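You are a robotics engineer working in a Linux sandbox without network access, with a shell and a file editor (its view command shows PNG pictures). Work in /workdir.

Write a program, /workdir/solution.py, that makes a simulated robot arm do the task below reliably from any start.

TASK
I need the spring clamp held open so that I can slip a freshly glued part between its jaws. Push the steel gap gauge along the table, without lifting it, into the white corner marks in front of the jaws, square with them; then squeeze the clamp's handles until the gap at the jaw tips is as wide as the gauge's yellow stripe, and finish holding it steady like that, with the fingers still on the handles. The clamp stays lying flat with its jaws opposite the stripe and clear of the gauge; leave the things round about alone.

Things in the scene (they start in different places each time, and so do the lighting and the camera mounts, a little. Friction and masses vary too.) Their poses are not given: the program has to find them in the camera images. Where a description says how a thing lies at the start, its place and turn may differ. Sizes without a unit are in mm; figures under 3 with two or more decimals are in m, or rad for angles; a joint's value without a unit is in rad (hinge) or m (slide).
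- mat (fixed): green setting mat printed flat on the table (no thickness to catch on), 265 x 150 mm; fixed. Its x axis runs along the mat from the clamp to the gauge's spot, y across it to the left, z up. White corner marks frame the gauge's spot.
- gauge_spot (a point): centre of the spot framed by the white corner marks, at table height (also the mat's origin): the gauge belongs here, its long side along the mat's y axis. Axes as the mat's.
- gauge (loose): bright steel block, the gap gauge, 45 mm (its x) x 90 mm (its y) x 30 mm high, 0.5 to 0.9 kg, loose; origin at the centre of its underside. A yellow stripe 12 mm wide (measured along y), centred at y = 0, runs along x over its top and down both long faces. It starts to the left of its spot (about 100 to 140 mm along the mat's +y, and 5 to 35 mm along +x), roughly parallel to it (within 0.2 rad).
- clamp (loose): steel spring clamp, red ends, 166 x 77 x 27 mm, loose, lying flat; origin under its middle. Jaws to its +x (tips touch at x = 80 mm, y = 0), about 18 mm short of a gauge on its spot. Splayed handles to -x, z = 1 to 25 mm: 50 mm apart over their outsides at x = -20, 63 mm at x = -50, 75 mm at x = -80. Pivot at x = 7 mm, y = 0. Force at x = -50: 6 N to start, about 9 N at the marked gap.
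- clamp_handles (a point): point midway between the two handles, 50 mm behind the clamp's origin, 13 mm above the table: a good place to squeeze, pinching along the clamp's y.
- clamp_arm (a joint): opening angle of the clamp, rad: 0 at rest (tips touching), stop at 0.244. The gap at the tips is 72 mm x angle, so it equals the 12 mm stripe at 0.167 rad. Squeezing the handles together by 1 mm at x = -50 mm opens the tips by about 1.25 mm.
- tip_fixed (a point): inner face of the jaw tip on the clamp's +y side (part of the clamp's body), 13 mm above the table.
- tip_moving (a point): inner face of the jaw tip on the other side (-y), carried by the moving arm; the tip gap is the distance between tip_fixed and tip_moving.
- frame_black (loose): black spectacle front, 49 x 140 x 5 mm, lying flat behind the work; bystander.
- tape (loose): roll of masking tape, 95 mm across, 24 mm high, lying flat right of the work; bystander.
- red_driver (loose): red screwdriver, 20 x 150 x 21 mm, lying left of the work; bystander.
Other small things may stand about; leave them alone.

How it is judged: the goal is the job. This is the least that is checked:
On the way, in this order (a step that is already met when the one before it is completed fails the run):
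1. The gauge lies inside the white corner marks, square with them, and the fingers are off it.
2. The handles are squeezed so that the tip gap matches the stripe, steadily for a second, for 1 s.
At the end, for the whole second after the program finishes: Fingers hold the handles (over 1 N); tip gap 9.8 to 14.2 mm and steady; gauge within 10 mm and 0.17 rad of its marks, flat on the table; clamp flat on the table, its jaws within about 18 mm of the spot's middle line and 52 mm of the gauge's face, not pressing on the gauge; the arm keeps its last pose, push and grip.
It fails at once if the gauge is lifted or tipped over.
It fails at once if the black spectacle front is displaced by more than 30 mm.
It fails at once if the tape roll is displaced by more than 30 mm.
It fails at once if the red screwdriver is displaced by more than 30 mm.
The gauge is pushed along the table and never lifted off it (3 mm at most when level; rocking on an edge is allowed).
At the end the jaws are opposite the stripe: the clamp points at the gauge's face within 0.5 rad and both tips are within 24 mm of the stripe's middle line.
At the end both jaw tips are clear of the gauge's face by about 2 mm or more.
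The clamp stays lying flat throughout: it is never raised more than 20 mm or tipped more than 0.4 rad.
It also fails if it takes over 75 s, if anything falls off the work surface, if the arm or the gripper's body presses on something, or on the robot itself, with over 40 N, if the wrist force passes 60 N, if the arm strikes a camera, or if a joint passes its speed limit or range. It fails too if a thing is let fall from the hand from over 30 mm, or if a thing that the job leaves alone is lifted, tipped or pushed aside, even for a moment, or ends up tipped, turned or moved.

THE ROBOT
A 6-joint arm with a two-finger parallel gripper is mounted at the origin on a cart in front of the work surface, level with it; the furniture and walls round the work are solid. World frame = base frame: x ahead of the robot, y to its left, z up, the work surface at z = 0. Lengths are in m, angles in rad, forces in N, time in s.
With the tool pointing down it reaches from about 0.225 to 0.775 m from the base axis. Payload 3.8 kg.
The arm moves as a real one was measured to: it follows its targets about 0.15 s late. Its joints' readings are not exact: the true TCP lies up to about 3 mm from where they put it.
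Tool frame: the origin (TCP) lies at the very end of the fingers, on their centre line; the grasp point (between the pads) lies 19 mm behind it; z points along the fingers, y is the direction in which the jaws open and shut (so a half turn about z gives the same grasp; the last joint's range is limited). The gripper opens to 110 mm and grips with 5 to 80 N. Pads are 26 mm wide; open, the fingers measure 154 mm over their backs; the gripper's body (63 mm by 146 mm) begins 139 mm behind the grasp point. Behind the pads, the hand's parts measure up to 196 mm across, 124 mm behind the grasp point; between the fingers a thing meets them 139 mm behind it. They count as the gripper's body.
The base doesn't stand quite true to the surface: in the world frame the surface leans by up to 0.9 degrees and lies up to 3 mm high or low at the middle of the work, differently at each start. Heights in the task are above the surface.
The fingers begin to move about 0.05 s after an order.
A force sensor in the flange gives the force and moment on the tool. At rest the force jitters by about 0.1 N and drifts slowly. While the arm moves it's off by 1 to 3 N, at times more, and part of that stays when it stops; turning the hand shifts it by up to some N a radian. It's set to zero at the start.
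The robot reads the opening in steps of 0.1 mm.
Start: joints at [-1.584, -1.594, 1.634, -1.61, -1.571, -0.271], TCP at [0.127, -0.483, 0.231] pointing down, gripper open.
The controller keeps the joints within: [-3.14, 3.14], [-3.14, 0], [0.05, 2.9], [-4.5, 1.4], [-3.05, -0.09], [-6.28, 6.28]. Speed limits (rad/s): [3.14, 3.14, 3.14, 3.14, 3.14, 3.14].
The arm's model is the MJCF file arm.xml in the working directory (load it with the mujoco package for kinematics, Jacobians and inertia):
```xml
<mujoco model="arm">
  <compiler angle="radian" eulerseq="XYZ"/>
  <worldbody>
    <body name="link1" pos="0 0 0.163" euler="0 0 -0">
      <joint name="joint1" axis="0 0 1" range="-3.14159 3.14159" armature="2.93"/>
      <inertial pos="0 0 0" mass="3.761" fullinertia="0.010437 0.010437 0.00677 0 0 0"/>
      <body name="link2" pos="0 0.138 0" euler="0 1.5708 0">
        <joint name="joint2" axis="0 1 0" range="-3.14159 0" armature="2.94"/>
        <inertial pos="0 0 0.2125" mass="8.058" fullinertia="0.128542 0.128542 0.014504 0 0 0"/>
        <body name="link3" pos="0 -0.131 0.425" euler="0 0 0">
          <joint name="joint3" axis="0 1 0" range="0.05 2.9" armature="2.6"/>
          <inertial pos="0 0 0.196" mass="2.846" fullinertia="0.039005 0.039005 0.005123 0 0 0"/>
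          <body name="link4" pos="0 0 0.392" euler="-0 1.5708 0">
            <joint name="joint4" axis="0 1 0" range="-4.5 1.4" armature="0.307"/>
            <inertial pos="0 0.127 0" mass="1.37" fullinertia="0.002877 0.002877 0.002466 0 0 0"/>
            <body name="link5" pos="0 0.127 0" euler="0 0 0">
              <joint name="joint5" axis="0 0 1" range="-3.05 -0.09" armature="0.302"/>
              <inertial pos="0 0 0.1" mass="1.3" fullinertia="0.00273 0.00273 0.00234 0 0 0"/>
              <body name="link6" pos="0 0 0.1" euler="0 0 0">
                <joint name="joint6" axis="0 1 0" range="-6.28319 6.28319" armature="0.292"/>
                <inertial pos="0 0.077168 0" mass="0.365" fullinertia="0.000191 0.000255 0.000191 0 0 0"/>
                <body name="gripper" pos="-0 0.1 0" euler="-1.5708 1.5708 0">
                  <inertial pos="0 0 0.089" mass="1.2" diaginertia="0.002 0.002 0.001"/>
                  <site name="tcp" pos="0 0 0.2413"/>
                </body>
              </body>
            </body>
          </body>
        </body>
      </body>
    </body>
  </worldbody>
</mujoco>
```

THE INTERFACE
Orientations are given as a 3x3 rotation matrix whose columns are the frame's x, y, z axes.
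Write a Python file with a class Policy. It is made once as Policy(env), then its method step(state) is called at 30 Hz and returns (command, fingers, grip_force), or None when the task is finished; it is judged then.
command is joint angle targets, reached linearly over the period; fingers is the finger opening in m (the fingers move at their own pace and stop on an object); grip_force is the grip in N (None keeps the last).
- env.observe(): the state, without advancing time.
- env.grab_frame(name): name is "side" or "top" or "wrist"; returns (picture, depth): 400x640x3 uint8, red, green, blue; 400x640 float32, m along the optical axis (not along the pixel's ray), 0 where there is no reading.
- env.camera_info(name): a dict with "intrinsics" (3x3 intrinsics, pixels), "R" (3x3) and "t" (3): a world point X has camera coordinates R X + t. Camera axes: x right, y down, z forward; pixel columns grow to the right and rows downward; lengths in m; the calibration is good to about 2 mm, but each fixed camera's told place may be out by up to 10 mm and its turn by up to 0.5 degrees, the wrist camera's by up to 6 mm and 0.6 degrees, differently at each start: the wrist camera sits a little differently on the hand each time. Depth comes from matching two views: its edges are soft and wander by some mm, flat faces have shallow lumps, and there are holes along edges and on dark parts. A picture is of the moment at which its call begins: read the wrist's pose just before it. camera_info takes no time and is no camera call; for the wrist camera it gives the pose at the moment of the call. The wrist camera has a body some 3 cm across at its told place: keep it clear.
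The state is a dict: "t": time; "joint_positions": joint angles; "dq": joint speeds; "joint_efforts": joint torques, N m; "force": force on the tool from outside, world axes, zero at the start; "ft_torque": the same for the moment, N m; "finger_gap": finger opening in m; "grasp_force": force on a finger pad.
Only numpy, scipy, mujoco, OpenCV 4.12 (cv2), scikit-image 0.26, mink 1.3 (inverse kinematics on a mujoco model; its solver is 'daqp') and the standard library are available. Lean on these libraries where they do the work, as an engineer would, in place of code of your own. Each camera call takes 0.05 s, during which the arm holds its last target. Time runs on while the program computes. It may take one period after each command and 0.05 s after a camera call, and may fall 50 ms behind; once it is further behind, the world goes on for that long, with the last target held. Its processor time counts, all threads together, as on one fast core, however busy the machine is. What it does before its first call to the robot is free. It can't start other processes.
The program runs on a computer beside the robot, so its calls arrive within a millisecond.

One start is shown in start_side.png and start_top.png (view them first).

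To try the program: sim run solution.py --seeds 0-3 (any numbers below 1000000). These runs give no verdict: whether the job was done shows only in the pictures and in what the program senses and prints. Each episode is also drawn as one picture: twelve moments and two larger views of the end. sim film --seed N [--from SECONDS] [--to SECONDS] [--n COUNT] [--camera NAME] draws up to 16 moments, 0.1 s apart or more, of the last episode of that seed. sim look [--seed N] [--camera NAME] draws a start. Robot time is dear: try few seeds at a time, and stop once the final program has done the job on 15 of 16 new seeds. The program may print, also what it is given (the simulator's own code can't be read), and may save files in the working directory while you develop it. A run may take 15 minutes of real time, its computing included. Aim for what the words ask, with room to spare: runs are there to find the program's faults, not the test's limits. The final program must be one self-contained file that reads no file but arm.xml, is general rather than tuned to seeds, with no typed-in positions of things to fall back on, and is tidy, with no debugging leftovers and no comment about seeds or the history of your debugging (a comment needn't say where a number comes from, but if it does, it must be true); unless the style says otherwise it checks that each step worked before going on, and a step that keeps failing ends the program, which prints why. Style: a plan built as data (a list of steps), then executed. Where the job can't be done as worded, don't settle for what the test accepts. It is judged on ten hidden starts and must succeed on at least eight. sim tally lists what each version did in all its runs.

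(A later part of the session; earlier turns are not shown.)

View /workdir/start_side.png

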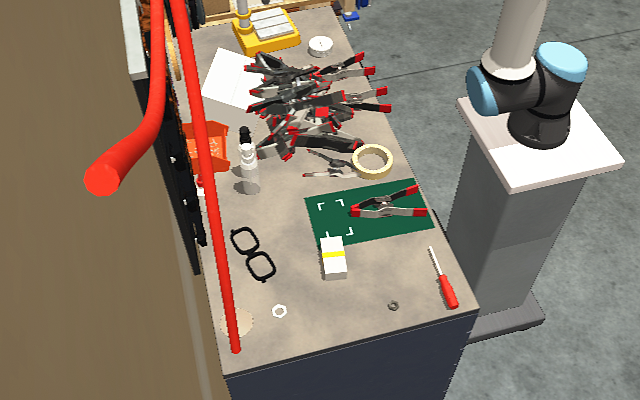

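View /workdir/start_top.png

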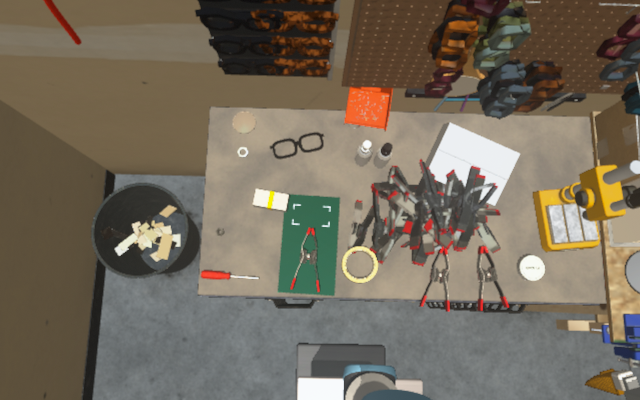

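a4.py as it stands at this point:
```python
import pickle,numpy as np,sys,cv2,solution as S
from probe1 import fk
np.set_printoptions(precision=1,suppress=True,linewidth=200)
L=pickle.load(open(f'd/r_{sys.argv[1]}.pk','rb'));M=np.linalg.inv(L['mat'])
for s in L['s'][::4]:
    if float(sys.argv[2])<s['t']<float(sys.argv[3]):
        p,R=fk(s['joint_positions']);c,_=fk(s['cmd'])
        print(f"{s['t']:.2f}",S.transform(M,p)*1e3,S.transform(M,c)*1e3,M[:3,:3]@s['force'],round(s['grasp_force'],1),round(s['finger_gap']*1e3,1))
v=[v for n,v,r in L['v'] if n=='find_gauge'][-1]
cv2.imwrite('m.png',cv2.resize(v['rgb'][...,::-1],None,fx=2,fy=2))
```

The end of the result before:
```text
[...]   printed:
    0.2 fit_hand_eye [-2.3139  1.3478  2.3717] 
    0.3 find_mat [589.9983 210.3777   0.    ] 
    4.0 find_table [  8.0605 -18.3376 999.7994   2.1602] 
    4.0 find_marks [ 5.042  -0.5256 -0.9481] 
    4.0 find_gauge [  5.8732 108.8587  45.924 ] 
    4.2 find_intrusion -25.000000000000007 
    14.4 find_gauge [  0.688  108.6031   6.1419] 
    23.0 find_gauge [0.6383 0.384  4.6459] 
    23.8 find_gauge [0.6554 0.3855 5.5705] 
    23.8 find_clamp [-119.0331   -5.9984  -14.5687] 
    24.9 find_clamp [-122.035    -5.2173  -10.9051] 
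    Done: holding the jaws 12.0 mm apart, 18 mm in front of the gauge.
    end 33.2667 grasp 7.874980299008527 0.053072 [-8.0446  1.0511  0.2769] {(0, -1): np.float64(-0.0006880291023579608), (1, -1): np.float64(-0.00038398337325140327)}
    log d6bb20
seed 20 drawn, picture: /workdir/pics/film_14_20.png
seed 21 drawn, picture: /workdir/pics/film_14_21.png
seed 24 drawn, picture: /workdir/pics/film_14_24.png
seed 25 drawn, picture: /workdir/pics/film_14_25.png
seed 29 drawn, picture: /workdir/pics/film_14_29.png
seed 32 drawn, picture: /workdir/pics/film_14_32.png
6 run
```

```bash
cd /workdir; python - <<'E'
import cv2,numpy as np,pickle,solution as S
rows=[]
for f in('34fa46','5a0615'):
    L=pickle.load(open(f'd/r_{f}.pk','rb'));vs=[S.View(**v) for n,v,r in L['v'] if n=='find_gauge']
    xy=S.grid((-.06,.06),(-.09,.07),.0003)
    rows.append(np.hstack([vs[0].sample(xy,0)[::-1,::-1,::-1],vs[0].sample(xy,.03)[::-1,::-1,::-1],vs[2].sample(xy,.03)[::-1,::-1,::-1]]).astype('u1'))
    c=vs[0].cloud().reshape(-1,3)*1e3
    print('  ',list(range(-30,-80,-3)))
    for x in range(40,-50,-5):
        print(x,[int(np.nanmax(np.r_[-1,c[(abs(c[:,0]-x)<2.5)&(abs(c[:,1]-y)<1.5),2]])) for y in range(-30,-80,-3)])
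cv2.imwrite('m2.png',np.vstack(rows))
E
python a4.py 5a0615 19 21.5; python a4.py 34fa46 18.5 20.5
```

View /workdir/m2.png

```text
   [-30, -33, -36, -39, -42, -45, -48, -51, -54, -57, -60, -63, -66, -69, -72, -75, -78]
40 [1, 1, 1, 2, 2, 1, 1, 1, 1, 1, 0, 1, 0, 1, 1, 0, 0]
35 [0, 1, 0, 1, 1, 1, 2, 1, 0, 1, 0, 0, 0, 1, 1, 0, 0]
30 [1, 1, 1, 1, 1, 2, 1, 1, 1, 1, 2, 1, 0, 1, 1, 1, 1]
25 [0, 0, 0, 1, 1, 1, 2, 1, 1, 1, 2, 2, 1, 1, 0, 1, 1]
20 [1, 2, 1, 1, 1, 2, 2, 1, 1, 2, 2, 2, 1, 1, 1, 1, 57]
15 [2, 1, 1, 1, 1, 1, 1, 1, 2, 2, 1, 1, 2, 1, 1, 0, 60]
10 [2, 3, 1, 0, 2, 2, 1, 1, 1, 1, 1, 2, 2, 2, 2, 54, 61]
5 [1, 1, 2, 3, 2, 1, 2, 1, 1, 1, 0, 1, 1, 1, 0, 55, 62]
0 [1, 0, 1, 0, 1, 2, 2, 2, 1, 2, 1, 1, 1, 1, 0, 0, 102]
-5 [0, 1, 1, 2, 2, 1, 2, 1, 1, 2, 0, 1, 0, 1, 1, 0, 108]
-10 [1, 1, 1, 1, 1, 1, 1, 0, 1, 1, 0, 0, 0, 1, 1, 0, 104]
-15 [1, 0, 1, 1, 2, 1, 1, 0, 0, 0, 1, 1, 1, 0, 1, 1, 105]
-20 [1, 1, 0, 1, 0, 2, 2, 2, 1, 11, 10, 3, 0, 0, 0, 0, 0]
-25 [1, 1, 1, 1, 1, 26, 24, 23, 21, 20, 15, 8, 2, 1, 1, 0, 0]
-30 [1, 1, 1, 0, 23, 27, 28, 26, 23, 21, 17, 13, 6, 1, 0, 0, 0]
-35 [1, 1, 1, 1, 3, 28, 28, 27, 24, 21, 17, 11, 6, 1, 0, 0, 0]
-40 [1, 1, 1, 1, 2, 26, 27, 26, 24, 21, 17, 9, 3, 1, 0, 1, 1]
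-45 [1, 1, 0, 1, 5, 25, 27, 26, 23, 19, 16, 8, 3, 1, 1, 0, 1]
   [-30, -33, -36, -39, -42, -45, -48, -51, -54, -57, -60, -63, -66, -69, -72, -75, -78]
40 [1, 1, 1, 0, 2, 2, 1, 1, 1, 1, 1, 0, 0, 1, 0, 0, 1]
35 [1, 1, 1, 1, 1, 0, 0, 0, 0, 1, 0, 0, 1, 1, 0, 1, 0]
30 [1, 2, 1, 1, 1, 1, 1, 1, 1, 0, 1, 0, 1, 0, 1, 1, 0]
25 [2, 1, 2, 1, 2, 1, 1, 1, 1, 0, 1, 1, 0, 1, 1, 2, 1]
20 [1, 1, 1, 1, 2, 1, 1, 1, 1, 1, 2, 1, 1, 1, 0, 2, 0]
15 [1, 0, 1, 1, 1, 1, 2, 2, 1, 1, 1, 1, 1, 1, 0, 2, 1]
10 [1, 1, 0, 1, 1, 1, 21, 18, 17, 13, 10, 5, 1, 1, 1, 0, 0]
5 [1, 0, 2, 0, 1, 26, 26, 25, 21, 17, 14, 8, 3, 2, 0, 0, 0]
0 [0, 1, 1, 2, 1, 27, 28, 27, 24, 21, 18, 14, 8, 4, 0, 2, 0]
-5 [0, 0, 0, 0, 1, 26, 27, 26, 23, 20, 18, 14, 9, 3, 1, 0, 0]
-10 [1, 0, 0, 1, 1, 26, 28, 26, 24, 20, 17, 14, 7, 2, 1, 0, 0]
-15 [0, 1, 1, 1, 22, 27, 26, 25, 21, 20, 16, 12, 7, 2, 0, 0, 1]
-20 [1, 1, 1, 2, 20, 27, 26, 24, 23, 18, 15, 10, 5, 1, 1, 1, 0]
-25 [0, 2, 1, 2, 24, 26, 26, 24, 20, 18, 15, 8, 2, 1, 1, 0, 60]
-30 [1, 1, 1, 1, 24, 26, 26, 23, 18, 16, 12, 6, 1, 0, 1, 57, 61]
-35 [1, 1, 1, 1, 24, 25, 25, 21, 18, 14, 11, 4, 2, 1, 1, 58, 59]
-40 [0, 0, 0, 14, 26, 25, 23, 20, 18, 15, 10, 5, 2, 1, 56, 58, 58]
-45 [1, 1, 1, 18, 24, 24, 24, 21, 17, 15, 11, 6, 2, 52, 54, 57, 56]
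19.10 [ 0.1 94.9 11. ] [ 0.1 85.5 11. ] [-0.6  1.7 -1.1] 0.9 24.1
19.23 [ 0.  86.3 10.9] [ 0. 78. 11.] [-0.6  2.6 -0.2] 0.9 24.1
19.37 [ 0.  78.8 10.9] [ 0.  71.8 11. ] [-1.   2.4 -0.3] 0.8 24.1
19.50 [-0.  72.5 10.9] [ 0. 67. 11.] [-0.8  2.1 -0.8] 0.8 24.1
19.63 [-0.1 67.7 10.9] [ 0.  63.6 11. ] [-0.5  1.7 -1.1] 0.8 24.1
19.77 [-0.1 64.3 10.9] [ 0.  61.6 11. ] [-1.5  1.3 -0.8] 0.8 24.1
19.90 [-0.1 62.2 10.9] [ 0.  60.7 11. ] [-0.7  1.7 -0.5] 0.8 24.1
20.03 [-0.2 61.8 10.9] [ 0.  60.5 11. ] [-1.3  7.5 -0.1] 3.5 24.1
20.17 [-0.2 61.8 10.9] [ 0.  60.5 11. ] [-1.5  8.4 -0.2] 3.9 24.1
20.30 [-0.2 61.7 10.9] [ 0.  60.5 11. ] [-1.5  8.5 -0.2] 4.0 24.1
20.43 [-0.2 61.7 10.9] [ 0.  60.5 11. ] [-1.5  8.7 -0.2] 4.0 24.1
20.57 [-0.2 61.8 10.9] [-0. 61. 11.] [-1.1  8.5 -0.1] 3.9 24.1
20.70 [-0.2 62.1 10.9] [-0.  63.8 11. ] [-1.8  3.1  0.1] 1.2 24.1
20.83 [-0.  63.7 11. ] [-0.  65.5 11. ] [-0.9  0.1  0. ] 0.0 24.1
20.97 [-0.1 65.1 11.1] [-0.  65.5 15.6] [-1.1  0.1 -0.2] 0.0 24.1
21.10 [-0.4 65.4 18.2] [-0.  65.5 39.7] [-1.3  0.4 -1.8] 0.0 24.1
21.23 [ 0.1 65.5 38.5] [-0.  65.5 54.8] [-0.6  0.1  0.5] 0.0 24.1
21.37 [ 0.4 65.5 51.8] [-0.2 65.4 55.2] [-0.9 -0.2  0.6] 0.0 33.1
18.52 [ -0.2 133.2  11. ] [ -0.1 122.7  11. ] [ 0.7  0.8 -0.4] 0.6 24.1
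18.65 [ -0.2 123.3  11. ] [ -0.1 112.8  11. ] [-0.   1.5  0.2] 0.6 24.1
18.78 [ -0.1 113.4  11. ] [ -0.1 103.   11. ] [ 1.3  0.4 -0.4] 0.6 24.1
18.92 [ -0.1 103.7  11. ] [-0.1 93.8 11. ] [ 0.4  0.5 -0.6] 0.5 24.1
19.05 [-0.1 94.5 11. ] [-0.1 85.3 11. ] [ 1.4  0.9 -0.2] 0.5 24.1
19.18 [-0.1 86.  11. ] [-0.  77.8 11. ] [ 0.9  1.  -0.4] 0.5 24.1
19.32 [-0.  78.5 11. ] [-0.  71.5 11. ] [0.7 0.3 0. ] 0.5 24.1
19.45 [-0.1 72.2 11. ] [-0.  66.4 11. ] [ 1.   0.7 -0.3] 0.5 24.1
19.58 [-0.2 68.  11. ] [-0.  62.6 11. ] [ 0.5 13.1 -1.1] 6.8 24.1
19.72 [-0.5 67.5 11.1] [-0.  65.4 11. ] [ 0.4 23.1 -0.6] 11.9 24.1
19.85 [-0.5 68.2 11. ] [-0.  70.1 11. ] [ 0.9 10.  -0.8] 5.3 24.1
19.98 [-0.1 70.4 11. ] [-0.  76.1 11. ] [ 1.6 -0.9  0.2] 0.0 24.1
20.12 [-0. 76. 11.] [-0.  79.6 11. ] [ 0.9 -0.2 -0.5] 0.0 24.1
20.25 [-0. 79. 11.] [-0.  79.6 11. ] [ 0.7 -0.7  0.3] 0.0 24.1
20.38 [-0.1 79.5 11. ] [-0.  79.6 11. ] [ 0.5 -1.1 -0.1] 0.0 24.1
```

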